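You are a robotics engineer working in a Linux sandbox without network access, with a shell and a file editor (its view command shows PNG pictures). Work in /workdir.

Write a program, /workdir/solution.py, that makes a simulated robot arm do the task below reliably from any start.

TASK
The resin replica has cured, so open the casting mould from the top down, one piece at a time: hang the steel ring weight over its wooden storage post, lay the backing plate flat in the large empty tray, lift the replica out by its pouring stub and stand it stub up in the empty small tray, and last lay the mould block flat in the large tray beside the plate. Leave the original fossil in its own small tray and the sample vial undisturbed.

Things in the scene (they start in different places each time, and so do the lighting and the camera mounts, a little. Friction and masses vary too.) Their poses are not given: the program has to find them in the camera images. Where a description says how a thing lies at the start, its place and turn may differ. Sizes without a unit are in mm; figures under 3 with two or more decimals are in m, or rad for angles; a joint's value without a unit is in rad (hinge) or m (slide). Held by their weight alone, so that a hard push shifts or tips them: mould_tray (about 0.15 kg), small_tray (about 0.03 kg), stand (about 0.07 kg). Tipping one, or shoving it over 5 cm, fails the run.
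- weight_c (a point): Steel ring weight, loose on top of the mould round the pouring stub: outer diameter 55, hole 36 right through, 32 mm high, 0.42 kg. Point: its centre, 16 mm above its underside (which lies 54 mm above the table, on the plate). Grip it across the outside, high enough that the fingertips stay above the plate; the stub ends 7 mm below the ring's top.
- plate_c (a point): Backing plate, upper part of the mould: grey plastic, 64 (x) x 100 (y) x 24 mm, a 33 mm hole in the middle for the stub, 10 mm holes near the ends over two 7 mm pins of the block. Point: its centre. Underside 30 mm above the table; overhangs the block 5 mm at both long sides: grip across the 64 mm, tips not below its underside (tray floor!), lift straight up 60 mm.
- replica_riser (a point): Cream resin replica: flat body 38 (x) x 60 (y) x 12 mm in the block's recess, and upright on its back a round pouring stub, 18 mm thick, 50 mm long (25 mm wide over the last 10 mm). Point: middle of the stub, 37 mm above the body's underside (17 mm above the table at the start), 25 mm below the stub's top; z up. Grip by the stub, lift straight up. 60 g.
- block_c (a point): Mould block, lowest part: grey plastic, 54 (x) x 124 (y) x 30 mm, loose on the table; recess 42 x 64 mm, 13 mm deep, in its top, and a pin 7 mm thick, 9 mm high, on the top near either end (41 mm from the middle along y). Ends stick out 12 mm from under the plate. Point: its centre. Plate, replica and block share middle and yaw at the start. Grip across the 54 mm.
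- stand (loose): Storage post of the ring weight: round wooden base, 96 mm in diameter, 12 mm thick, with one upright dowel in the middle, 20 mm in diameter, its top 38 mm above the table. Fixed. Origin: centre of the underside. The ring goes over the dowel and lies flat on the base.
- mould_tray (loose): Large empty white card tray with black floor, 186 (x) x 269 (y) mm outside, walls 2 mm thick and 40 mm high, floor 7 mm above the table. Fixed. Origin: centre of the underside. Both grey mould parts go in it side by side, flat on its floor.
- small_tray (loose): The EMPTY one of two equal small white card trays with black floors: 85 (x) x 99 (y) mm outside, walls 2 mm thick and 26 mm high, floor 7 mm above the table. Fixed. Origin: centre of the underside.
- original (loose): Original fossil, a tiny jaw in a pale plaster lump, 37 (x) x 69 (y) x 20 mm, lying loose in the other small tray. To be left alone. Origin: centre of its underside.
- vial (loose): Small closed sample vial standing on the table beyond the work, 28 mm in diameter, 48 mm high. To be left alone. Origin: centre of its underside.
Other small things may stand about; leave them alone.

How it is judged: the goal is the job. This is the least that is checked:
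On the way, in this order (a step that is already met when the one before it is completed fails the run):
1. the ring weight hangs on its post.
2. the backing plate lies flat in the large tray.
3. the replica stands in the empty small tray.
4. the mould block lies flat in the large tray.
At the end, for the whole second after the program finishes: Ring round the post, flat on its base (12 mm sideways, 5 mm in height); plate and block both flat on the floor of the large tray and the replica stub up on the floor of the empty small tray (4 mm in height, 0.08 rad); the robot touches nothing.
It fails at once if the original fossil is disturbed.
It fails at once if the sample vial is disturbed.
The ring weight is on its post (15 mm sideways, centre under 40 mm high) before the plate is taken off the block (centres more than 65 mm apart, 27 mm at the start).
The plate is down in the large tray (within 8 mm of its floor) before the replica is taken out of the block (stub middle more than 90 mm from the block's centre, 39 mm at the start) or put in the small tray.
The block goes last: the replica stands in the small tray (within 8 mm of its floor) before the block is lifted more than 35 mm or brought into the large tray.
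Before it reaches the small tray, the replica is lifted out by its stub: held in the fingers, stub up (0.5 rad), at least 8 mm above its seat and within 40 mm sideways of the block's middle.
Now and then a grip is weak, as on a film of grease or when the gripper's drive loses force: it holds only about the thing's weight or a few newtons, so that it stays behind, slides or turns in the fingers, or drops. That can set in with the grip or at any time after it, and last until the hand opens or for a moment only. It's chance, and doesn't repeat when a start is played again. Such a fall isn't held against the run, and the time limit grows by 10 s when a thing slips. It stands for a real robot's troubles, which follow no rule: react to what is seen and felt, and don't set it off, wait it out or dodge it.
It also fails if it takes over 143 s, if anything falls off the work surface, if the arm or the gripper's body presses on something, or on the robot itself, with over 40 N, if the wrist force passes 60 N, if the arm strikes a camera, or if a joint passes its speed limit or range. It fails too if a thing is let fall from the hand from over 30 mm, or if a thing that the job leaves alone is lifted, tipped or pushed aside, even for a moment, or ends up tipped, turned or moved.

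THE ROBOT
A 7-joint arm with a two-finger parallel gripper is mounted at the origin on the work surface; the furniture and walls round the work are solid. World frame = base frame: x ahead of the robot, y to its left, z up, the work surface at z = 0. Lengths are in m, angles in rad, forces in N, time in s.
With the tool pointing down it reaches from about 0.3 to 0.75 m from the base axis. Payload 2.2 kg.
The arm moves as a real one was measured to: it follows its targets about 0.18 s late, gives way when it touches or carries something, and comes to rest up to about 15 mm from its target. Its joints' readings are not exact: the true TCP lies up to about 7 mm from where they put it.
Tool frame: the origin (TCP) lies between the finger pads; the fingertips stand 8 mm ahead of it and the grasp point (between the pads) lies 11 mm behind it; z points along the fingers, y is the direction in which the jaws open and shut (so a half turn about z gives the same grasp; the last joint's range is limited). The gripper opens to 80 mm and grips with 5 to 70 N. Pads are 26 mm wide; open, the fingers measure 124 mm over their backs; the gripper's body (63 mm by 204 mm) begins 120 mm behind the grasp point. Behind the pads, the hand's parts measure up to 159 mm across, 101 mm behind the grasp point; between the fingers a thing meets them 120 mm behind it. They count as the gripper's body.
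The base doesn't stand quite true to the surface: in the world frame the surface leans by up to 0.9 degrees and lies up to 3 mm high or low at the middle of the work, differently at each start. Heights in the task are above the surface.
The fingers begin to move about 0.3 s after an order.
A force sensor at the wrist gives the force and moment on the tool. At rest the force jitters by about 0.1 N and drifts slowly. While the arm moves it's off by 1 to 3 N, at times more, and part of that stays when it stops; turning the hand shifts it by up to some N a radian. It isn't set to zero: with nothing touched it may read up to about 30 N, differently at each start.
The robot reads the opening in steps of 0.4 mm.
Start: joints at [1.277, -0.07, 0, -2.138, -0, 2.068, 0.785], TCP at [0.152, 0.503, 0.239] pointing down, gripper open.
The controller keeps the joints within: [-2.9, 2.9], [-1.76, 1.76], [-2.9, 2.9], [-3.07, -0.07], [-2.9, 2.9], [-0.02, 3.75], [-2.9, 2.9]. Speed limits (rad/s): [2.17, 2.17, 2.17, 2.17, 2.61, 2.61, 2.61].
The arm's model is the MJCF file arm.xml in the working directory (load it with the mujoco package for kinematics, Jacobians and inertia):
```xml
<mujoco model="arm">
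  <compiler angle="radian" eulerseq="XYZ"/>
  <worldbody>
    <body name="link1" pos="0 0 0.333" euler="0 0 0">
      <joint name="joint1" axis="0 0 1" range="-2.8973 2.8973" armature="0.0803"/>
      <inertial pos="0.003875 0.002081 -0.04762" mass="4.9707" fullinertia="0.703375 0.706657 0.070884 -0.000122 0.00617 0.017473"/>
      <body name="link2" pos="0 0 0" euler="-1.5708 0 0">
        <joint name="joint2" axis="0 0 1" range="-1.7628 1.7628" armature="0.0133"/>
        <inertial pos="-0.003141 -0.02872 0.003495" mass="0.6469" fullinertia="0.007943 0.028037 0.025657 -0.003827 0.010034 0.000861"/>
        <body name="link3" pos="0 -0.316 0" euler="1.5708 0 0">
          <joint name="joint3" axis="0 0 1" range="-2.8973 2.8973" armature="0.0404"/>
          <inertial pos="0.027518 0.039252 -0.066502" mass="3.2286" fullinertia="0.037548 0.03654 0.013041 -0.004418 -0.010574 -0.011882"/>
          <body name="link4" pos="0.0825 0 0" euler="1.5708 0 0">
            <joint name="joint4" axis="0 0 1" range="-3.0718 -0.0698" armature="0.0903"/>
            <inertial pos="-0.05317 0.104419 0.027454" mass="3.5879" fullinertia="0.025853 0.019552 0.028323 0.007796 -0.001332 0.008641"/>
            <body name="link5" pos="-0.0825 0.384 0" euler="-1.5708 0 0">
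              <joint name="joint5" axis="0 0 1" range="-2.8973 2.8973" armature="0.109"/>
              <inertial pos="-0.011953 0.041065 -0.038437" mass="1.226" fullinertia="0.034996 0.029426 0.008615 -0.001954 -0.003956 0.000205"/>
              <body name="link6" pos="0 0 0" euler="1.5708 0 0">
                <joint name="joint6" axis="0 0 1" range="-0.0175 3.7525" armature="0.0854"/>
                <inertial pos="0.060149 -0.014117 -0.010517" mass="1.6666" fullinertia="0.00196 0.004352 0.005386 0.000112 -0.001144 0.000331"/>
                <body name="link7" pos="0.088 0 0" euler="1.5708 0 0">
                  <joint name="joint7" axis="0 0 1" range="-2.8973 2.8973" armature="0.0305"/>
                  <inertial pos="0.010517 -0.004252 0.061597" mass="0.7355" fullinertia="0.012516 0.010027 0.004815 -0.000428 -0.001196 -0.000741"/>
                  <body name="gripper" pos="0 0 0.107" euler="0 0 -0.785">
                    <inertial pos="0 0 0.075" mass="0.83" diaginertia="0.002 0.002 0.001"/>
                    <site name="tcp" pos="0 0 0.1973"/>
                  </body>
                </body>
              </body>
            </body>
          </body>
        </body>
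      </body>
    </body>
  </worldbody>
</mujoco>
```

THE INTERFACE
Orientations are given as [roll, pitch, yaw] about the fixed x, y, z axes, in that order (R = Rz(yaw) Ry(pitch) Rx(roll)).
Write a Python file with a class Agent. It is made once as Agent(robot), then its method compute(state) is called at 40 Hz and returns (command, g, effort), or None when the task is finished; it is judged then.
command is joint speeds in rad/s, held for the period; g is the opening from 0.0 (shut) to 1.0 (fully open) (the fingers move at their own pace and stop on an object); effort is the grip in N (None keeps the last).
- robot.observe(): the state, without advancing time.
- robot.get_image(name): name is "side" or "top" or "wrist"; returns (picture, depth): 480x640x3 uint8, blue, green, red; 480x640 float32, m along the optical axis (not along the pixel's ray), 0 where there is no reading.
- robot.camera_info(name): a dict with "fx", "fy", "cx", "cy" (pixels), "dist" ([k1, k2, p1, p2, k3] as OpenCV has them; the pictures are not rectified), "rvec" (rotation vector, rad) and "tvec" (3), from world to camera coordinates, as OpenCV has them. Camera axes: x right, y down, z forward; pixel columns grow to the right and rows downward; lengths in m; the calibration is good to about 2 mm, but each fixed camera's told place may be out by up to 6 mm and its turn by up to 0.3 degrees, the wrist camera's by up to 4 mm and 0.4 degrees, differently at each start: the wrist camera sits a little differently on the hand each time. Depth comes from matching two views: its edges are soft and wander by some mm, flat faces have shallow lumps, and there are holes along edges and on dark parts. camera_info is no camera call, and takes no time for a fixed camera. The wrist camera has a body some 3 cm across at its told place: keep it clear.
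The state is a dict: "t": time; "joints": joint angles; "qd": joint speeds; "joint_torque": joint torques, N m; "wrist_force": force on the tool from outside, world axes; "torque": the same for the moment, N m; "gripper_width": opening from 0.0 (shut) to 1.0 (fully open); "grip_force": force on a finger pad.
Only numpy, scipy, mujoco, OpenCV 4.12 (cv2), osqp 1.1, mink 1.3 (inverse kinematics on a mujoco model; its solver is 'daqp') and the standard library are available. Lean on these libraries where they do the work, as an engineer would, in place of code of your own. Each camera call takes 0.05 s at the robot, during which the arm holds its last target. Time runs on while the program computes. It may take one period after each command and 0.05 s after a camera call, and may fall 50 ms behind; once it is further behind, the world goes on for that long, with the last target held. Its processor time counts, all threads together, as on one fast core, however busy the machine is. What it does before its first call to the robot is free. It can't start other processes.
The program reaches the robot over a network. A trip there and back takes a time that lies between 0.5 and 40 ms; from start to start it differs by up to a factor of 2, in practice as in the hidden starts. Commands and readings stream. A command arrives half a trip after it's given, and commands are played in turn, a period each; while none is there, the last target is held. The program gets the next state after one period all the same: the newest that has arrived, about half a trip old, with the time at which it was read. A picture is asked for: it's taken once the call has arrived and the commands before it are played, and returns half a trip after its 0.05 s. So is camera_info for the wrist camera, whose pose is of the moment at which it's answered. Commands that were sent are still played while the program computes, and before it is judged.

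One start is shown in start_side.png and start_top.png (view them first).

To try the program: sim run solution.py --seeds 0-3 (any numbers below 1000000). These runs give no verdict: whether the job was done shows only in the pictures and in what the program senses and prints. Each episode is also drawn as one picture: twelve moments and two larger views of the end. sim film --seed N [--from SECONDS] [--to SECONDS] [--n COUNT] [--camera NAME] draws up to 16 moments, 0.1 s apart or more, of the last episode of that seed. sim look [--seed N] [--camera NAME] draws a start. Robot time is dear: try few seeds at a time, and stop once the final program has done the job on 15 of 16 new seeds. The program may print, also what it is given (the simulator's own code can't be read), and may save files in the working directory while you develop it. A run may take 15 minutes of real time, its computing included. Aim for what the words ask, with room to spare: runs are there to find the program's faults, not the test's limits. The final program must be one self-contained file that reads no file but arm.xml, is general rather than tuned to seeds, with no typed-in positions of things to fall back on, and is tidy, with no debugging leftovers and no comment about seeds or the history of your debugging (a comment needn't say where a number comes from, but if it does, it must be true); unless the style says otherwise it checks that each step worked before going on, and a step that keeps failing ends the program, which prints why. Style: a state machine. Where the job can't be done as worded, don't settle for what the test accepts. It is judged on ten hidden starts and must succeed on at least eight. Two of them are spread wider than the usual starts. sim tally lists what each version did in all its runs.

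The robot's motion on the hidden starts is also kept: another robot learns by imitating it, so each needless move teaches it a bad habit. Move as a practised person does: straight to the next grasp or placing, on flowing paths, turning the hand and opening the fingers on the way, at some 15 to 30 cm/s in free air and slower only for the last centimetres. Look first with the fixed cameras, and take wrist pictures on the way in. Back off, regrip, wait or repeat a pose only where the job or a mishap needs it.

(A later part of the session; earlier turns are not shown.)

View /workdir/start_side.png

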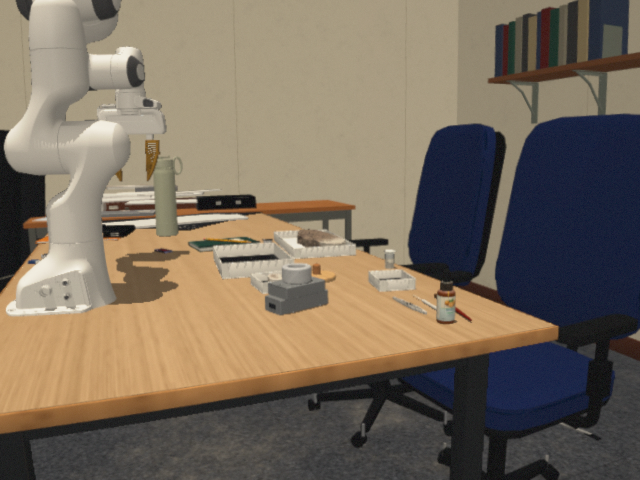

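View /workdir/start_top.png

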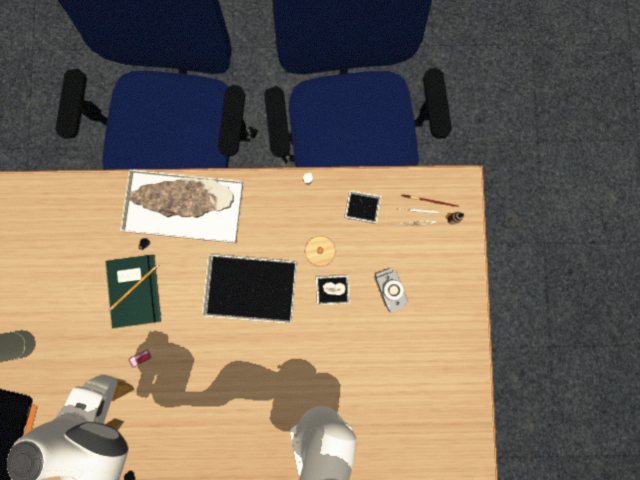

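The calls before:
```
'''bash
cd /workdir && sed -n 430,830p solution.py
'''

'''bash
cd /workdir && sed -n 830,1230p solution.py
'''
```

```text
        self.small_tray = Place("empty small tray", rectangle(*SMALL_FLOOR), 0.007, 0.019, True)
        self.places = self.post, self.large_tray, self.small_tray

        p = view.points
        area = (p[..., 0] > 0.15) & (np.hypot(p[..., 0], p[..., 1]) < 0.9)
        near = view.valid & area & (np.abs(p[..., 2]) < 0.025)
        a, b, c = dominant_plane(p[near], 0.004, 0.05)
        self.table = pose((0, 0, c), tilt=tilt_of([-a, -b, 1]))
        local = to_local(self.table, p)
        seen = view.valid & area & (local[..., 2] > -0.015) & (local[..., 2] < 0.16)
        brightness = view.picture.max(axis=2) / np.median(view.picture[near].max(axis=1))

        heights = cv2.medianBlur(local[..., 2] * view.valid, 3)
        shade = np.where(grow(seen, 3) & (heights < 0.017), brightness, np.inf)
        floors = view.hits(self.table @ pose((0, 0, self.large_tray.level)))
        mould = self.find_mould(local, seen)
        spots = (self.find_post(local[seen], brightness[seen]),
                 self.find_tray(floors, shade, LARGE_FLOOR, 0.0),
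                 self.find_tray(floors, shade, SMALL_FLOOR, 0.0))
        self.missing = [name for name, spot in zip(["mould"] + [place.name for place in self.places],
                                                   (mould, *spots)) if spot is None]
        if self.missing:
            return
        for piece, seat in zip(self.pieces, SEATS):
            piece.pose = levelled(self.table @ mould @ pose((0, 0, seat)))
        for place, spot in zip(self.places, spots):
            place.pose = levelled(self.table @ spot @ pose((0, 0, place.level)))

        others = p[shrink(seen | ~view.valid, 1) & seen & (heights > 0.012)]
        others = others[rectangle(0.150, 0.090)(to_local(self.block.pose, others)) > 0]
        for place in self.places:
            others = others[place.floor(to_local(place.pose, others)) > 0.010]
        fossil_tray = self.find_tray(floors, shade, SMALL_FLOOR, 0.4)
        if fossil_tray is not None:
            frame = self.table @ fossil_tray @ pose((0, 0, self.small_tray.level))
            others = np.vstack([others, to_world(frame, self.small_tray.body)])
        self.others = others.astype(float)

    @staticmethod
    def find_mould(local, seen):
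        """The tall blob whose heights best match the closed mould's."""
        best, best_cost = None, 0.010
        for blob in blobs(seen & (local[..., 2] > 0.042), 250):
            long_axis = np.linalg.eigh(np.cov(local[blob][:, :2].T))[1][:, 1]
            frame = pose((*bounding_box(local[blob])[0], 0), np.arctan2(long_axis[1], long_axis[0]))
            p = to_local(frame, local[seen])
            p = p[rectangle(0.094, 0.058)(p) < 0]
            cost = np.mean(np.abs(p[:, 2] - np.where(disc(0.0275)(p) < 0, 0.084, 0.054)))
            if cost < best_cost:
                best, best_cost = frame, cost
        return best

    @staticmethod
    def find_post(points, brightness):
        """The best match of the post's shape in a height map that has the black floors sunk."""
        cell, half = 0.004, 14
        origin = points[:, :2].min(axis=0)
        index = tuple(np.rint((points[:, :2] - origin) / cell).astype(int).T)
        total, count = np.zeros((2, index[0].max() + 1, index[1].max() + 1), np.float32)
        np.add.at(total, index, np.where(brightness < 0.3, -0.01, points[:, 2]))
        np.add.at(count, index, 1)
        heights = cv2.GaussianBlur(total, (0, 0), 0.7) / (cv2.GaussianBlur(count, (0, 0), 0.7) + 1e-3)
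        radius = cell * np.hypot(*np.mgrid[-half:half + 1, -half:half + 1])
        shape = np.interp(radius, [0.006, 0.014, 0.045, 0.051], [0.036, 0.012, 0.012, 0]).astype(np.float32)
        mask = (radius <= cell * half).astype(np.float32)
        cost = cv2.matchTemplate(heights, shape, cv2.TM_SQDIFF, mask=mask) / mask.sum()
        best = np.array(np.unravel_index(np.argmin(cost), cost.shape))
        return pose((*(origin + (best + half) * cell), 0)) if cost.min() < 0.005 ** 2 else None

    @staticmethod
    def find_tray(floors, shade, size, covered):
        """The low, dark blob that best fills a rectangle of the floor's size, but for a covered share."""
        best, best_cost = None, 0.3
        for limit in (0.25, 0.4, 0.5, 0.6, 0.7):
            dark = shade < limit
            for blob in blobs(dark if covered else grow(shrink(dark, 1), 1), 250):
                centre, length, width, yaw = bounding_box(floors[blob])
                frame = pose((*centre, 0), yaw)
                cost = abs(length / size[0] - 1) + abs(width / size[1] - 1)
                if cost < best_cost:
                    inside = rectangle(length, width)((floors - centre) @ frame[:2, :2]) < -0.004
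                    cost += abs(np.mean(~blob[inside]) - covered)
                if cost < best_cost:
                    best, best_cost = frame, cost
        return best

    def shift(self, offset):
        """Move everything by the offset between the top camera's and the arm's measure."""
        for frame in [self.table] + [thing.pose for thing in self.pieces + self.places]:
            frame[:3, 3] += offset
        self.others += offset

    def obstacles(self, but=None):
        """Points on everything that stands on the table, but for one piece."""
        things = [thing for thing in self.pieces + self.places if thing is not but]
        return np.vstack([self.others] + [to_world(thing.pose, thing.body) for thing in things])

    def top_near(self, xy, radius, but=None):
        """The height of the highest thing within a radius of a point or a line of points."""
        points = self.obstacles(but)
        near = cKDTree(np.atleast_2d(xy)).query(points[:, :2], distance_upper_bound=radius)[0] < radius
        return np.max(points[near, 2], initial=0.01)

    @staticmethod
    def is_gone(view, piece):
        """Whether the view shows that nothing reaches the piece's height where it was left."""
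        p = to_local(piece.pose, view.points[view.valid])
        p = p[(disc(piece.width / 2 + 0.012)(p) < 0) & (p[:, 2] < piece.height + 0.02)]
        return len(p) > 40 and p[:, 2].max() < piece.height - 0.015

    def strays(self, view, piece, where=True):
        """The heaps of points in a view that nothing but this piece accounts for, largest first."""
        cell, size = 0.004, 500

        def cells(points):
            return tuple(np.moveaxis(np.clip(points[..., :2] / cell + size / 2, 0, size - 1).astype(int), -1, 0))

        known = np.zeros((size, size), np.float32)
        obstacles = to_local(self.table, self.obstacles(but=piece))
        np.maximum.at(known, cells(obstacles), obstacles[:, 2])
        known = cv2.dilate(known, cv2.getStructuringElement(cv2.MORPH_ELLIPSE, (5, 5)))
        p = to_local(self.table, view.points)
        radius = np.hypot(p[..., 0], p[..., 1])
        new = (view.valid & where & (p[..., 2] > known[cells(p)] + 0.008) & (p[..., 2] < 0.13)
               & (p[..., 0] > 0.1) & (radius > 0.2) & (radius < 0.85))
        heaps = sorted(blobs(grow(shrink(shrink(grow(new, 1), 1), 1), 2), 100), key=np.sum, reverse=True)
        return [view.points[heap & new] for heap in heaps if np.sum(heap & new) >= 100]


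# ------------------------------------------------------------------------------------ motion

class Stroke(namedtuple("Stroke", "start duration ramp change bow")):
    """A smooth change of the hand's coordinates, which may bow sideways on its way."""

    @property
    def end(self):
        return self.start + self.duration

    def progress(self, t):
        def covered(u):
            ramping = np.clip(u, 0, self.ramp)
            return (ramping - self.ramp / np.pi * np.sin(np.pi * ramping / self.ramp)) / 2 \
                + np.maximum(u - self.ramp, 0)

        span = self.duration - self.ramp
        return (covered(t - self.start) - covered(t - self.start - span)) / span

    def at(self, t):
        s = self.progress(t)
        return self.change * s + self.bow * 4 * s * (1 - s)

    def time_of(self, share):
        times = np.linspace(self.start, self.end, 50)
        return np.interp(share, self.progress(times), times)


class Path:
    """The hand's planned coordinates, as a sum of strokes that overlap in time."""

    def __init__(self, start):
        self.base, self.strokes, self.t = start, [], 0.0

    def at(self, t):
        return self.base + sum(stroke.at(t) for stroke in self.strokes)

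    @property
    def goal(self):
        return self.base + sum(stroke.change for stroke in self.strokes)

    @property
    def end(self):
        return max([self.t] + [stroke.end for stroke in self.strokes])

    @staticmethod
    def stroke(change, speed=CRUISE, push=0.5, bow=np.zeros(6), least=0.3):
        """The stroke for a change, at a cruising speed and a mean acceleration."""
        length = np.hypot(np.linalg.norm(change[:3]), 2.3 * np.linalg.norm(bow))
        length = max(length, np.linalg.norm(change[3:] * [1, 2, 2]) * speed / TURN_RATE)
        ramp = max(min(speed / push, np.sqrt(length / push)), least / 2)
        return Stroke(0.0, max(length / speed + ramp, 2 * ramp, least), ramp, change, bow)

    def add(self, stroke, start=-np.inf):
        self.strokes.append(stroke._replace(start=max(start, self.t)))
        return self.strokes[-1]

    def halt(self, duration):
        """Give up the plan and brake to rest."""
        here = self.at(self.t)
        change = (here - self.at(self.t - DT)) / DT * duration
        self.base = here - change / 2
        self.strokes = [Stroke(self.t - duration, 2 * duration, duration, change, np.zeros(6))]

    def advance(self, step):
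        self.t += step
        self.base = self.base + sum(stroke.change for stroke in self.strokes if stroke.end < self.t - DT)
        self.strokes = [stroke for stroke in self.strokes if stroke.end >= self.t - DT]
        x = self.at(self.t)
        return pose(x[:3], x[3], x[4:])


def rise(height):
    return np.array([0, 0, height, 0, 0, 0.0])


class Arm:
    """Inverse kinematics, and a servo that takes out the arm's lag, friction and sag."""

    DELAY = 6       # periods by which the arm is meant to follow the plan
    SPEED_LIMITS = 0.75 * np.array([2.17, 2.17, 2.17, 2.17, 2.61, 2.61, 2.61])
    FRICTION = 0.004 * np.array([1, 1, 1, 1, 1, 1.5, 2])
    EASY_RANGE = np.array([(-2.7, 2.7), (-1.5, 1.5), (-2, 2), (-2.9, -0.75), (-2.5, 2.5), (0.5, 3.0), (-2.7, 2.7)])

    def __init__(self):
        self.model = mujoco.MjModel.from_xml_path("arm.xml")
        self.model.jnt_range[3, 1] = -0.5       # beyond this the elbow would pass through straight
        self.data = mujoco.MjData(self.model)
        self.plan, self.trial = mink.Configuration(self.model), mink.Configuration(self.model)
        self.tool_task = mink.FrameTask("tcp", "site", position_cost=1.0, orientation_cost=0.3, lm_damping=1.0)
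        self.elbow_task = mink.PostureTask(self.model, cost=[0, 0, 0.03, 0, 0, 0, 0], gain=0.02)
        self.tasks = [self.tool_task, self.elbow_task, mink.DampingTask(self.model, cost=0.025)]
        self.limits = [mink.ConfigurationLimit(self.model, min_distance_from_limits=0.08)]
        self.offset, self.friction, self.acceleration = np.zeros((3, 7))
        self.pace = 1.0             # share of the plan's speed that the joints can keep up with
        self.touching = False       # the servo does not wind up against something touched

    def start(self, state):
        joints, self.time = state["joints"], state["t"]
        self.plan.update(joints)
        self.elbow_task.set_target(joints)
        self.target = np.array(joints)
        self.history = deque([(self.target.copy(), np.zeros(7))] * (self.DELAY + 1), self.DELAY + 1)

    def hand(self, joints):
        self.data.qpos[:] = joints
        mujoco.mj_kinematics(self.model, self.data)
        tool = pose(self.data.site("tcp").xpos)
        tool[:3, :3] = self.data.site("tcp").xmat.reshape(3, 3)
        return tool @ TOOL_TO_HAND

    def solve(self, configuration, hand):
        self.tool_task.set_target(mink.SE3.from_matrix(hand @ TOOL_TO_HAND))
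        return mink.solve_ik(configuration, self.tasks, DT, "daqp", limits=self.limits)

    def strain(self, start, goal):
        """Rehearse a move between hand coordinates: the cost of its joint travel and of all it comes too near."""
        self.trial.update(self.plan.q)
        waypoints = [*np.linspace(start, goal + rise(0.09), 24), *np.linspace(goal + rise(0.09), goal, 5), goal]
        travel, excess = np.zeros(7), 0.0
        for x in waypoints:
            speed = self.solve(self.trial, pose(x[:3], x[3], x[4:]))
            self.trial.integrate_inplace(speed, DT)
            travel += np.abs(speed) * DT
            q, data = self.trial.q, self.trial.data
            wrist = np.array([data.body(name).xpos for name in ("link6", "link7", "gripper")])
            cramped = max(0.24 - np.hypot(*wrist[:, :2].T).min(), 0.16 - wrist[:2, 2].min())    # by base or table
            excess += max(0, *(self.EASY_RANGE[:, 0] - q), *(q - self.EASY_RANGE[:, 1]), 5 * cramped)
        miss = np.linalg.norm(self.trial.data.site("tcp").xpos - goal[:3])
        return 0.2 * travel.sum() + 20 * excess + 10000 * max(0, miss - 0.001)

    def follow(self, hand, state):
        """The joint speeds that take the hand to its next planned pose."""
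        speed = self.solve(self.plan, hand)
        load = np.max(np.abs(speed) / self.SPEED_LIMITS)
        speed /= max(1, load)
        self.pace = np.clip(self.pace * (1 + 0.2 * (0.8 - load)), 0.2, 1)
        self.plan.integrate_inplace(speed, DT)
        self.acceleration += 0.4 * (np.clip((speed - self.history[-1][1]) / DT, -3, 3) - self.acceleration)
        missed = min(int((state["t"] - self.time) / DT - 0.5), self.DELAY)      # the arm moved on meanwhile
        self.time = state["t"]
        self.history.extend([self.history[-1]] * missed + [(self.plan.q.copy(), speed)])

        due, due_speed = self.history[0]
        error = due - state["joints"]
        if not self.touching:
            self.offset = np.clip(self.offset + 4.0 * error * DT, -0.08, 0.08)
        self.friction += (np.sign(speed) * self.FRICTION - self.friction) * np.minimum(np.abs(speed) * DT / 0.004, 0.3)
        feed_forward = 0.06 * speed + 0.008 * self.acceleration + self.friction
        feedback = self.offset + 0.9 * error + 0.05 * (due_speed - state["qd"])
        target = np.clip(self.plan.q + feed_forward + feedback,
                         self.model.jnt_range[:, 0] + 0.04, self.model.jnt_range[:, 1] - 0.04)
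        command = np.clip((target - self.target) / DT, -self.SPEED_LIMITS, self.SPEED_LIMITS)
        self.target += command * DT
        return command


# ----------------------------------------------------------------------------- state machine

class State(Enum):
    SURVEY = auto()
    REACH = auto()
    GRIP = auto()
    CARRY = auto()
    SET_DOWN = auto()
    RELEASE = auto()
    SLIPPED = auto()
    SEARCH = auto()
    WITHDRAW = auto()
    DONE = auto()
    FAILED = auto()


class Agent:
    """Each state is a generator that yields once a period and returns the next state."""

    def __init__(self, robot):
        cv2.setNumThreads(1)
        self.robot = robot
        self.arm = Arm()
        self.handlers = {State.SURVEY: self.survey, State.REACH: self.reach, State.GRIP: self.grip,
                         State.CARRY: self.carry, State.SET_DOWN: self.set_down, State.RELEASE: self.release,
                         State.SLIPPED: self.slipped, State.SEARCH: self.search, State.WITHDRAW: self.withdraw}
        self.opening, self.effort = MAX_OPENING, 40
        self.forces = deque(maxlen=16)
        self.step, self.to_come, self.tries = 0, [1, 2, 3], 0
        self.misses = 0             # searches in a row that found nothing
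        self.troubled = False       # after a mishap, loose things may have been knocked
        self.enter(State.SURVEY)

    def enter(self, state):
        self.state = state
        self.activity = self.handlers[state]() if state in self.handlers else None

    def compute(self, state):
        self.sensed = state
        self.forces.append(state["wrist_force"][2])
        while self.activity is not None:
            try:
                next(self.activity)
            except StopIteration as finished:
                self.enter(finished.value)
            else:
                command = self.arm.follow(self.path.advance(self.arm.pace * DT), state)
                return command, self.opening / MAX_OPENING, self.effort
        return None

    # ---- senses

    @property
    def piece(self):
        return self.scene.pieces[self.step]

    @property
    def place(self):
        return (self.scene.post, self.scene.large_tray, self.scene.small_tray, self.scene.large_tray)[self.step]

    @property
    def hand(self):
        return self.arm.hand(self.sensed["joints"])

    @property
    def gap(self):
        return self.sensed["gripper_width"] * MAX_OPENING

    def dropped(self):
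        """Whether the fingers are closing on nothing, or have closed. A slackening grip is tightened."""
        if self.sensed["grip_force"] < 0.7 * self.effort:
            self.effort = MAX_EFFORT
        closing = self.gap < self.held_gap - 0.004 and self.sensed["grip_force"] < 2
        return closing or self.gap < 0.4 * self.held_gap

    def push(self):
        """By how much the upward force on the hand has just grown."""
        forces = np.array(self.forces)
        return forces[-2:].min() - np.median(forces[:8])

    def look(self):
        """A wrist view, and the hand's pose when it was taken: 0.05 s before it came back."""
        before = self.robot.observe()
        picture, depth = self.robot.get_image("wrist")
        after = self.robot.observe()
        share = np.clip(1 - 0.05 / max(after["t"] - before["t"], 0.05), 0, 1)
        hand = self.arm.hand(before["joints"] + share * (after["joints"] - before["joints"]))
        view = View(self.wrist_lens, hand @ self.mount, picture, depth)
        view.mask_fingers(hand, before["gripper_width"] * MAX_OPENING)
        return view, hand

    def look_from_above(self):
        return View(self.top_lens, self.top_camera, *self.robot.get_image("top"))

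    def find_near(self, view, guess, **limits):
        """The present piece's pose if the view shows it near the guess, else None."""
        piece, scene = self.piece, self.scene
        seated = (piece is scene.replica and lean(guess) < LEVEL
                  and np.linalg.norm(guess[:3, 3] - scene.block.pose[:3, 3] - SEATS[2] * UP) < 0.015)
        by_body = piece is scene.replica and not seated     # in the recess, the replica's body has no visible edge
        found = fit_piece(view, piece, guess, 0 if by_body else -1, **limits)
        if found is not None and not seated and view.evidence(piece, found, scene.table) < 0.4:
            found = None
        if seated or (found is not None and not by_body):
            return found
        p = view.points[view.valid & ~grow(view.fingers, 2)]
        if found is not None:       # the stub tells its tilt better than the small face does
            better = fit_solid(view, p[piece.distance(to_local(found, p)) < 0.006], piece, [found], scene.table)
            if better is not None:
                return better
        p = p[(piece.distance(to_local(guess, p)) < 0.02) & (to_local(scene.table, p)[:, 2] > 0.008)]
        p = p[cKDTree(scene.obstacles(but=piece)).query(p, distance_upper_bound=0.005)[0] > 0.005]
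        pivot = pose((0, 0, piece.grip_height))
        swung = [guess @ pivot @ pose(tilt=(0, swing)) @ np.linalg.inv(pivot) for swing in (0, -0.7, 0.7)]
        return fit_solid(view, p, piece, swung, scene.table)
```

```text

    def find_anywhere(self, view):
        """The present piece's pose if the view shows it at all, else None."""
        for points in self.scene.strays(view, self.piece)[:3]:
            found = fit_solid(view, points, self.piece, resting_guesses(points, self.piece), self.scene.table)
            if found is not None:
                return found
        return None

    def hold(self, hand, frame):
        """Note how the piece sits in the hand."""
        self.held = np.linalg.inv(hand) @ frame
        if self.piece.reversible and self.held[2, 2] < 0:
            self.held = self.piece.turned_over(self.held)

    def room_beside_plate(self):
        """The middle and the width of the large tray's longer free stretch."""
        plate, end = self.scene.plate, LARGE_FLOOR[0] / 2
        x = to_world(np.linalg.inv(self.scene.large_tray.pose) @ plate.pose, plate.body)[:, 0]
        low, high = (-end, x.min()) if x.mean() > 0 else (x.max(), end)
        return (low + high) / 2, high - low

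    def gap_under(self, frame):
        """How far the present piece, at this pose, is above the floor of its place."""
        return to_world(np.linalg.inv(self.place.pose) @ frame, self.piece.body)[:, 2].min()

    def in_place(self):
        piece, place = self.piece, self.place
        frame = np.linalg.inv(place.pose) @ piece.pose
        if abs(frame[2, 3]) > 0.005 or lean(frame) > LEVEL:
            return False
        if not place.walled:
            return np.linalg.norm(frame[:2, 3]) < 0.011
        return place.floor(frame[:2, 3]) < 0 and (piece is not self.scene.plate or self.room_beside_plate()[1] > 0.12)

    # ---- planning

    def wait(self, until, unless=lambda: False):
        """Follow the path up to a time; False if the given condition cuts that short."""
        while self.path.t < until:
            if unless():
                return False
            yield
        return True

    def best_hand(self, options, opening, adjusting):
        """Of (hand pose, cost) options, the coordinates of one with room for the hand and little turning.

        When adjusting a move that is nearly done, the hand keeps close to the way it is turned.
        """
        start = self.path.goal
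        obstacles = self.scene.obstacles(but=self.piece)
        obstacles = obstacles[np.linalg.norm(obstacles[:, :2] - options[0][0][:2, 3], axis=1) < 0.35]
        signs = np.array(list(product((-1, 1), (-1, 1), (1,))))
        corners = np.vstack([signs * (PAD, opening / 2, -TIP), signs * (0.045, 0.115, 0.11)])   # of fingertips and body
        ranked = []
        for hand, cost in options:
            x = coordinates(hand)
            neutral = np.arctan2(x[1], x[0]) + NEUTRAL
            middle = start[3] if adjusting else neutral
            x[3] = middle + (x[3] - middle + np.pi) % (2 * np.pi) - np.pi
            turn = np.linalg.norm(x[3:] - start[3:])
            cost += 100 * max(0, turn - 0.1) if adjusting else 0.5 * turn + 100 * (abs(x[3] - neutral) > 2.55)
            cost += 1000 * max(0, 0.002 - to_local(self.scene.table, to_world(hand, corners))[:, 2].min())
            ranked.append((cost, x, hand))
        best, best_cost = None, np.inf
        for cost, x, hand in sorted(ranked, key=lambda option: option[0]):
            if cost >= best_cost:
                break
            p = to_local(hand, obstacles)
            a, b, c = p.T
            fingers = ((np.abs(a) < PAD + 0.004) & (c > -TIP - 0.002) & (np.abs(b) > self.piece.width / 2 - 0.003)
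                       & (np.abs(b) < opening / 2 + 0.003 + np.maximum(FINGER, 0.45 * (c + TIP))))
            body = (np.abs(a) < np.where(c > 0.19, 0.075, 0.042)) & (np.abs(b) < 0.112) & (c > 0.10)
            camera = np.linalg.norm(p - self.mount[:3, 3], axis=1) < 0.05
            cost += 2 * np.sqrt(np.sum(fingers)) + 30 * np.any(body | camera) + 30 * ((hand @ self.mount)[2, 3] < 0.06)
            if cost < best_cost and lean(hand) > LEVEL and not adjusting:
                cost += self.arm.strain(start, x)
            if cost < best_cost:
                best, best_cost = x, cost
        return best

    def grasp_pose(self, adjusting=False):
        """Square on to the piece if there is room; else turned, shallower or, if it lies tilted, slanting."""
        piece = self.piece
        grasp = levelled(piece.pose @ pose((0, 0, piece.grip_height)))
        turns, slants = np.array([0, np.pi]), [0]
        if lean(grasp) > 0.3:
            slants = np.arange(-15, 16) * 0.2
            if piece.round_grip:        # close the fingers on the level
                grasp = grasp @ pose(yaw=np.arctan2(grasp[2, 1], grasp[2, 0]))
        elif piece.round_grip and self.tries:
            turns = np.arange(12) * np.pi / 6
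        spare = min(0.017, piece.height - piece.grip_height + TIP - 0.009)      # by which a grip can be shallower
        options = []
        for turn, slant in product(turns, slants):
            hand = grasp @ pose(yaw=turn) @ pose(tilt=(0, slant))
            to_right = min(abs(slant), np.pi - abs(slant)) if piece.reversible else abs(slant)
            if lean(hand) < MAX_LEAN and to_right < 2.1:
                cost = 3 * to_right ** 2 + 3 * lean(hand) ** 2 + 30 * max(0, to_right - MAX_LEAN - 0.15)
                options += [(hand @ pose((0, 0, back)), cost + 200 * back) for back in np.linspace(0, spare, 4)]
        return self.best_hand(options, piece.opening, adjusting) if options else None

    def slot(self):
        """Where the present piece is to lie."""
        frame, yaw = self.place.pose, coordinates(self.place.pose)[3]
        if self.place is self.scene.post:
            return pose(frame[:3, 3], self.path.goal[3] + coordinates(self.held)[3])
        if self.place is self.scene.small_tray:
            return pose(frame[:3, 3], yaw)
        if self.piece is self.scene.plate:
            x = -np.copysign(SLOT, to_local(frame, self.scene.block.pose[:3, 3])[0])
        else:
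            x = self.room_beside_plate()[0]
        return pose((frame @ [x, 0, 0, 1])[:3], yaw + np.pi / 2)

    def placing_pose(self, adjusting=False):
        """The hand's coordinates when the piece, as it is held, touches down in its slot.

        A slight tilt in the fingers is ignored, and a great one made up for as far as the hand can lean:
        the piece then touches with an edge and sinks flat when let go.
        """
        slot, options = self.slot(), []
        tilt = lean(self.held)
        leans = [0] if tilt < LEVEL else min(tilt, MAX_LEAN) * np.array([1, 0.87, 0.74, 0.6])
        count = 24 if self.piece is self.scene.ring else 4 if self.piece.round_grip and tilt > 0.3 else 2
        for turn, hand_lean in product(np.arange(count) * 2 * np.pi / count, leans):
            x = coordinates(slot @ pose(yaw=turn) @ np.linalg.inv(self.held))
            hand = pose(yaw=x[3], tilt=x[4:] * hand_lean / max(tilt, LEVEL))
            hand[:3, 3] = slot[:3, 3] - (hand @ self.held)[:3, 3]
            hand[2, 3] -= self.gap_under(hand @ self.held)
            left, crosswise = tilt - hand_lean, count == 4 and abs(np.sin(turn)) > 0.5
            options.append((hand, 10 * left + 200 * max(0, left - 0.6) + 2 * crosswise))
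        return self.best_hand(options, self.piece.width + 0.016, adjusting)

    def route(self, start, across, berth):
        """A line of points across, and its sideways bow: straight, but clear of the base and of things left alone."""
        s = np.linspace(0, 1, 40)[:, None]
        side = np.array([-across[1], across[0]])
        others = self.scene.others[to_local(self.scene.table, self.scene.others)[:, 2] > 0.018]
        tree = cKDTree(others[:, :2])

        def line(bend):
            return start[:2] + s * across[:2] + 4 * s * (1 - s) * bend * side

        inner = min(0.36, *np.linalg.norm(line(0)[[0, -1]], axis=1))

        def cost(bend):
            radius = np.linalg.norm(line(bend), axis=1)
            return (0.01 * abs(bend) + np.mean(np.maximum(0, berth - tree.query(line(bend))[0]))
                    + 3 * np.mean(np.abs(radius - np.clip(radius, inner, 0.74))))

        bend = min(np.arange(-6, 7) * 0.04, key=cost)
        return line(bend), np.r_[bend * side, np.zeros(4)]

    def travel(self, hover, clear, hang, berth=0.0):
        """Plan an arch up, across and down to a hovering pose; returns the time at which the crossing ends.

        The hand first rises straight to the height clear. Its lowest point, or that of what it holds,
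        hangs by hang below the TCP.
        """
        start = self.path.goal
        across = (hover - start) * [1, 1, 0, 1, 1, 1]
        line, bow = self.route(start, across, berth)
        arch = min(0.025, 0.2 * np.linalg.norm(across[:2]))
        top = max(hover[2] + arch, clear + arch / 2, self.scene.top_near(line, 0.095, self.piece) + CLEARANCE + hang)
        crossing = Path.stroke(across, bow=bow, push=0.42)
        if start[2] >= top:
            crossing = self.path.add(crossing)
            risen = self.path.t
            self.path.add(Path.stroke(rise(top - start[2]), least=crossing.duration))
        else:
            lift = self.path.add(Path.stroke(rise(top - start[2]), speed=0.2))
            crossing = self.path.add(crossing, lift.time_of((clear - start[2]) / (top - start[2])) - 0.1)
            risen = lift.end
        sink = Path.stroke(rise(hover[2] - top), speed=0.2, least=0.8)
        sink = self.path.add(sink, crossing.end - 0.5)
        return max(crossing.end, sink.end - 0.3, risen + 0.2)

    def approach(self, goal, axis, entry):
        """Plan the last descent along an axis; the hand is lined up by the time it sinks to the height entry."""
        change = goal - self.path.goal
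        down = np.r_[axis * change[2] / axis[2], 0, 0, 0]
        correction = self.path.add(Path.stroke(change - down, speed=0.15, push=0.25, least=0.5))
        descent = Path.stroke(down, speed=0.14, push=0.35)
        to_entry = descent.time_of((self.path.goal[2] - entry) / max(-change[2], 1e-6))
        return self.path.add(descent, correction.end - to_entry - 0.05)

    def stop_on_contact(self):
        self.arm.touching = True
        self.path.halt(0.15)
        self.path.add(Path.stroke(rise(self.hand[2, 3] - 0.001 - self.path.goal[2]), least=0.4))

    def retry(self, why, state):
        self.tries += 1
        self.troubled = True
        print(f"{self.piece.name}: {why}")
        return state if self.tries < MAX_TRIES else self.fail(f"{MAX_TRIES} tries with the {self.piece.name} failed")

    def fail(self, why):
        print(f"Giving up: {why}.")
        return State.FAILED

    def next_piece(self):
        if not self.to_come:
            return State.WITHDRAW
        self.step, self.tries = self.to_come.pop(0), 0
        return State.REACH

    # ---- states

    def survey(self):
        """Find everything with the top camera and calibrate the wrist camera on the fingers."""
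        self.arm.start(self.sensed)
        self.path = Path(coordinates(self.hand))
        self.home = self.path.goal
        info = self.robot.camera_info("wrist")
        self.mount = np.linalg.inv(self.hand) @ camera_pose(info)
        self.mount[:3, 3] += finger_offset(View(Lens(info, 1), self.mount, *self.robot.get_image("wrist")))
        self.wrist_lens = Lens(info, 2)
        info = self.robot.camera_info("top")
        self.top_lens, self.top_camera = Lens(info, 1), camera_pose(info)
        for _ in range(MAX_TRIES):
            self.first_view = self.look_from_above()
            self.scene = Scene(self.first_view)
            yield
            if not self.scene.missing:
                return State.REACH
        return self.fail("the top camera does not show the " + " or the ".join(self.scene.missing))

    def reach(self):
        """Bring the open fingers round the piece, correcting from a picture on the way in."""
        piece, scene = self.piece, self.scene
        hover = self.grasp_pose()
        if hover is None:
            return self.fail(f"the {piece.name} lies so that the hand cannot grip and right it")
        jaws = pose(yaw=hover[3], tilt=hover[4:])[:3, 1]
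        axis = UP - jaws[2] * jaws      # the steepest way in that is parallel to the pads
        entry = scene.top_near(hover[:2], 0.045) + TIP
        hover[:3] += axis * (entry + 0.032 - hover[2]) / axis[2]
        clear = scene.top_near(self.path.goal[:2], 0.09) + TIP + 0.008
        arrival = self.travel(hover, clear, TIP)
        self.arm.touching = False
        yield from self.wait(arrival, unless=lambda: self.path.at(self.path.t)[2] > clear)
        self.opening = piece.opening
        yield from self.wait(arrival - 0.2)
        yield from self.wait(arrival + 1.0, unless=lambda: self.gap > self.opening - 0.02)

        found = self.find_near(self.look()[0], piece.pose)
        if found is None:
            return self.retry("not seen where it was expected", State.SEARCH)
        if piece is scene.ring and not self.troubled:       # the first sight ties the top camera to the arm
            offset = found[:3, 3] - piece.pose[:3, 3]
            scene.shift(offset)
            self.top_camera[:3, 3] += offset
            entry += offset[2]
        if piece is scene.plate and self.tries == 0:        # the parts under it share its middle and yaw
            for below in (scene.replica, scene.block):
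                below.pose = levelled(found @ np.linalg.inv(piece.pose) @ below.pose)
        piece.pose = found

        goal = self.grasp_pose(adjusting=True)
        if goal is None or np.linalg.norm(goal[3:] - hover[3:]) > 0.4:
            return self.retry("lies otherwise than expected", State.REACH)
        descent = self.approach(goal, axis, entry + 0.004)
        if not (yield from self.wait(descent.end - 0.15, unless=lambda: self.push() > 7)):
            self.stop_on_contact()
            return self.retry("the fingers ran into something", State.SEARCH)
        return State.GRIP

    def grip(self):
        """Close the fingers until they press firmly on something of the piece's width."""
        piece = self.piece
        self.opening, self.effort = 0.0, piece.effort
        yield from self.wait(self.path.t + 0.45)
        self.arm.touching = True
        weak = yield from self.wait(self.path.t + 0.7, unless=lambda: self.sensed["grip_force"] > 0.7 * self.effort)
        if not piece.width - 0.009 < self.gap < piece.width - 0.0005:       # the pads give a little
            self.opening = piece.opening
            yield from self.wait(self.path.t + 1.0, unless=lambda: self.gap > self.opening - 0.01)
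            return self.retry("the fingers did not close on it alone", State.SEARCH)
        if weak:
            self.opening = self.gap + 0.012
            yield from self.wait(self.path.t + 0.5)
            return self.retry("the grip is weak", State.GRIP)
        self.hold(self.hand, piece.pose)
        self.held_gap = self.gap
        self.held[1, 3] -= (self.held @ [0, 0, piece.grip_height, 1])[1]        # the fingers centre it
        return State.CARRY

    def carry(self):
        """Lift the piece straight out and take it over its place."""
        piece = self.piece
        hang = self.hand[2, 3] - to_world(self.hand @ self.held, piece.body)[:, 2].min()
        clear = max(self.scene.top_near(self.path.goal[:2], 0.09, piece) + 0.012 + hang, self.path.goal[2] + 0.025)
        hover = self.placing_pose()
        hover[2] += self.place.rise + 0.03
        arrival = self.travel(hover, clear, hang, berth=piece.length / 2 + 0.025)
        self.arm.touching = False
        if not (yield from self.wait(arrival - 0.2, unless=self.dropped)):
            return State.SLIPPED
        return State.SET_DOWN

    def set_down(self):
        """See how the piece is held and where its place is, then lower it until it touches."""
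        view, hand = self.look()
        found = self.find_near(view, hand @ self.held, reach=0.01, band=0.025, max_tilt=0.7)
        if found is not None:
            self.hold(hand, found)
        leaning = lean(hand) > 0.3      # the fingers may then hide the place, and the last sight of it has to do
        found = fit_place(view, self.place, self.troubled and not leaning)
        if found is not None:
            self.place.pose = found
        elif not leaning:
            if not (yield from self.wait(self.path.end + 0.2, unless=self.dropped)):
                return State.SLIPPED
            return self.retry(f"the {self.place.name} is not seen", State.SET_DOWN)
        if self.troubled and self.piece is self.scene.block:
            found = fit_piece(view, self.scene.plate, self.scene.plate.pose, reach=0.03)
            self.scene.plate.pose = self.scene.plate.pose if found is None else found

        goal = self.placing_pose(adjusting=True)
        descent = self.approach(goal + rise(0.007), UP, goal[2] + self.place.rise + 0.006)
        creep = self.path.add(Path.stroke(rise(-0.017), speed=CREEP, push=0.1), descent.end - 0.3)

        def touched():
            return self.push() > (3.0 if self.hand[2, 3] < goal[2] + 0.005 else 7.0)

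        unfelt = yield from self.wait(creep.end + 0.3, unless=lambda: touched() or self.dropped())
        if self.dropped():
            return State.SLIPPED
        self.stop_on_contact()
        if unfelt or self.hand[2, 3] > goal[2] + 0.006:
            yield from self.wait(self.path.end)
            view, hand = self.look()
            found = self.find_near(view, hand @ self.held, reach=0.01, band=0.025, max_tilt=0.7)
            if found is not None:
                self.hold(hand, found)
            self.piece.pose = hand @ self.held
            if self.gap_under(self.piece.pose) > 0.005:
                return self.retry("did not come down on the floor of its place", State.CARRY)
        return State.RELEASE

    def release(self):
        """Open the fingers and confirm that the piece lies as it should."""
        piece = self.piece
        self.opening = min(self.gap + 0.018, MAX_OPENING)
        yield from self.wait(self.path.t + 1.0, unless=lambda: self.gap > self.opening - 0.008)
        piece.pose = self.hand @ self.held
        found = self.find_near(self.look()[0], piece.pose, reach=0.01)
        if found is not None:
            piece.pose = found
            if self.in_place():
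                return self.next_piece()
        return self.retry("is not seen lying in its place", State.SEARCH)

    def slipped(self):
        """Stop and open the empty hand; the piece lies where it was, or under where it fell."""
        below = (self.hand @ self.held)[:2, 3]
        stayed = np.linalg.norm(below - self.piece.pose[:2, 3]) < 0.015
        if not stayed:
            self.piece.pose = pose((*below, self.scene.table[2, 3]), self.path.at(self.path.t)[3])
        self.path.halt(0.4)
        self.opening = self.piece.opening
        yield
        return self.retry("slipped out of the fingers", State.REACH if stayed else State.SEARCH)

    def search(self):
        """Look for the piece from over where it was last; failing that, ask the top camera where to look next."""
        piece = self.piece
        clear = self.scene.top_near(self.path.goal[:2], 0.09) + TIP + 0.02
        radius, bearing = np.linalg.norm(piece.pose[:2, 3]), np.arctan2(piece.pose[1, 3], piece.pose[0, 3])
        turn = np.clip(self.path.goal[3] - bearing - NEUTRAL, -2.5, 2.5)
        if self.misses:         # look from another side
            turn -= np.copysign(1.2, turn)
        over = np.r_[piece.pose[:2, 3] * np.clip(radius, 0.33, 0.72) / radius, max(0.17, clear),
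                     bearing + NEUTRAL + turn, 0, 0]
        self.arm.touching = False
        self.travel(over, clear, TIP)
        yield from self.wait(self.path.end, unless=lambda: self.path.at(self.path.t)[2] > clear)
        self.opening = MAX_OPENING
        yield from self.wait(self.path.end + 0.2)
        view = self.look()[0]
        for place in self.scene.places:
            if place.floor(to_local(place.pose, over[:3])) < 0.08:
                found = fit_place(view, place, True)
                place.pose = place.pose if found is None else found
        found = self.find_near(view, piece.pose)
        if found is None:
            found = self.find_anywhere(view)
        if found is not None:
            piece.pose, self.misses = found, 0
            return self.next_piece() if self.in_place() else State.REACH

        self.misses += 1
        if self.misses > 1:
            self.travel(self.home, over[2], TIP)
            yield from self.wait(self.path.end)
        view = self.look_from_above()
        heaps = self.scene.strays(view, piece, where=view.depth < self.first_view.depth - 0.008)
        if heaps:
```

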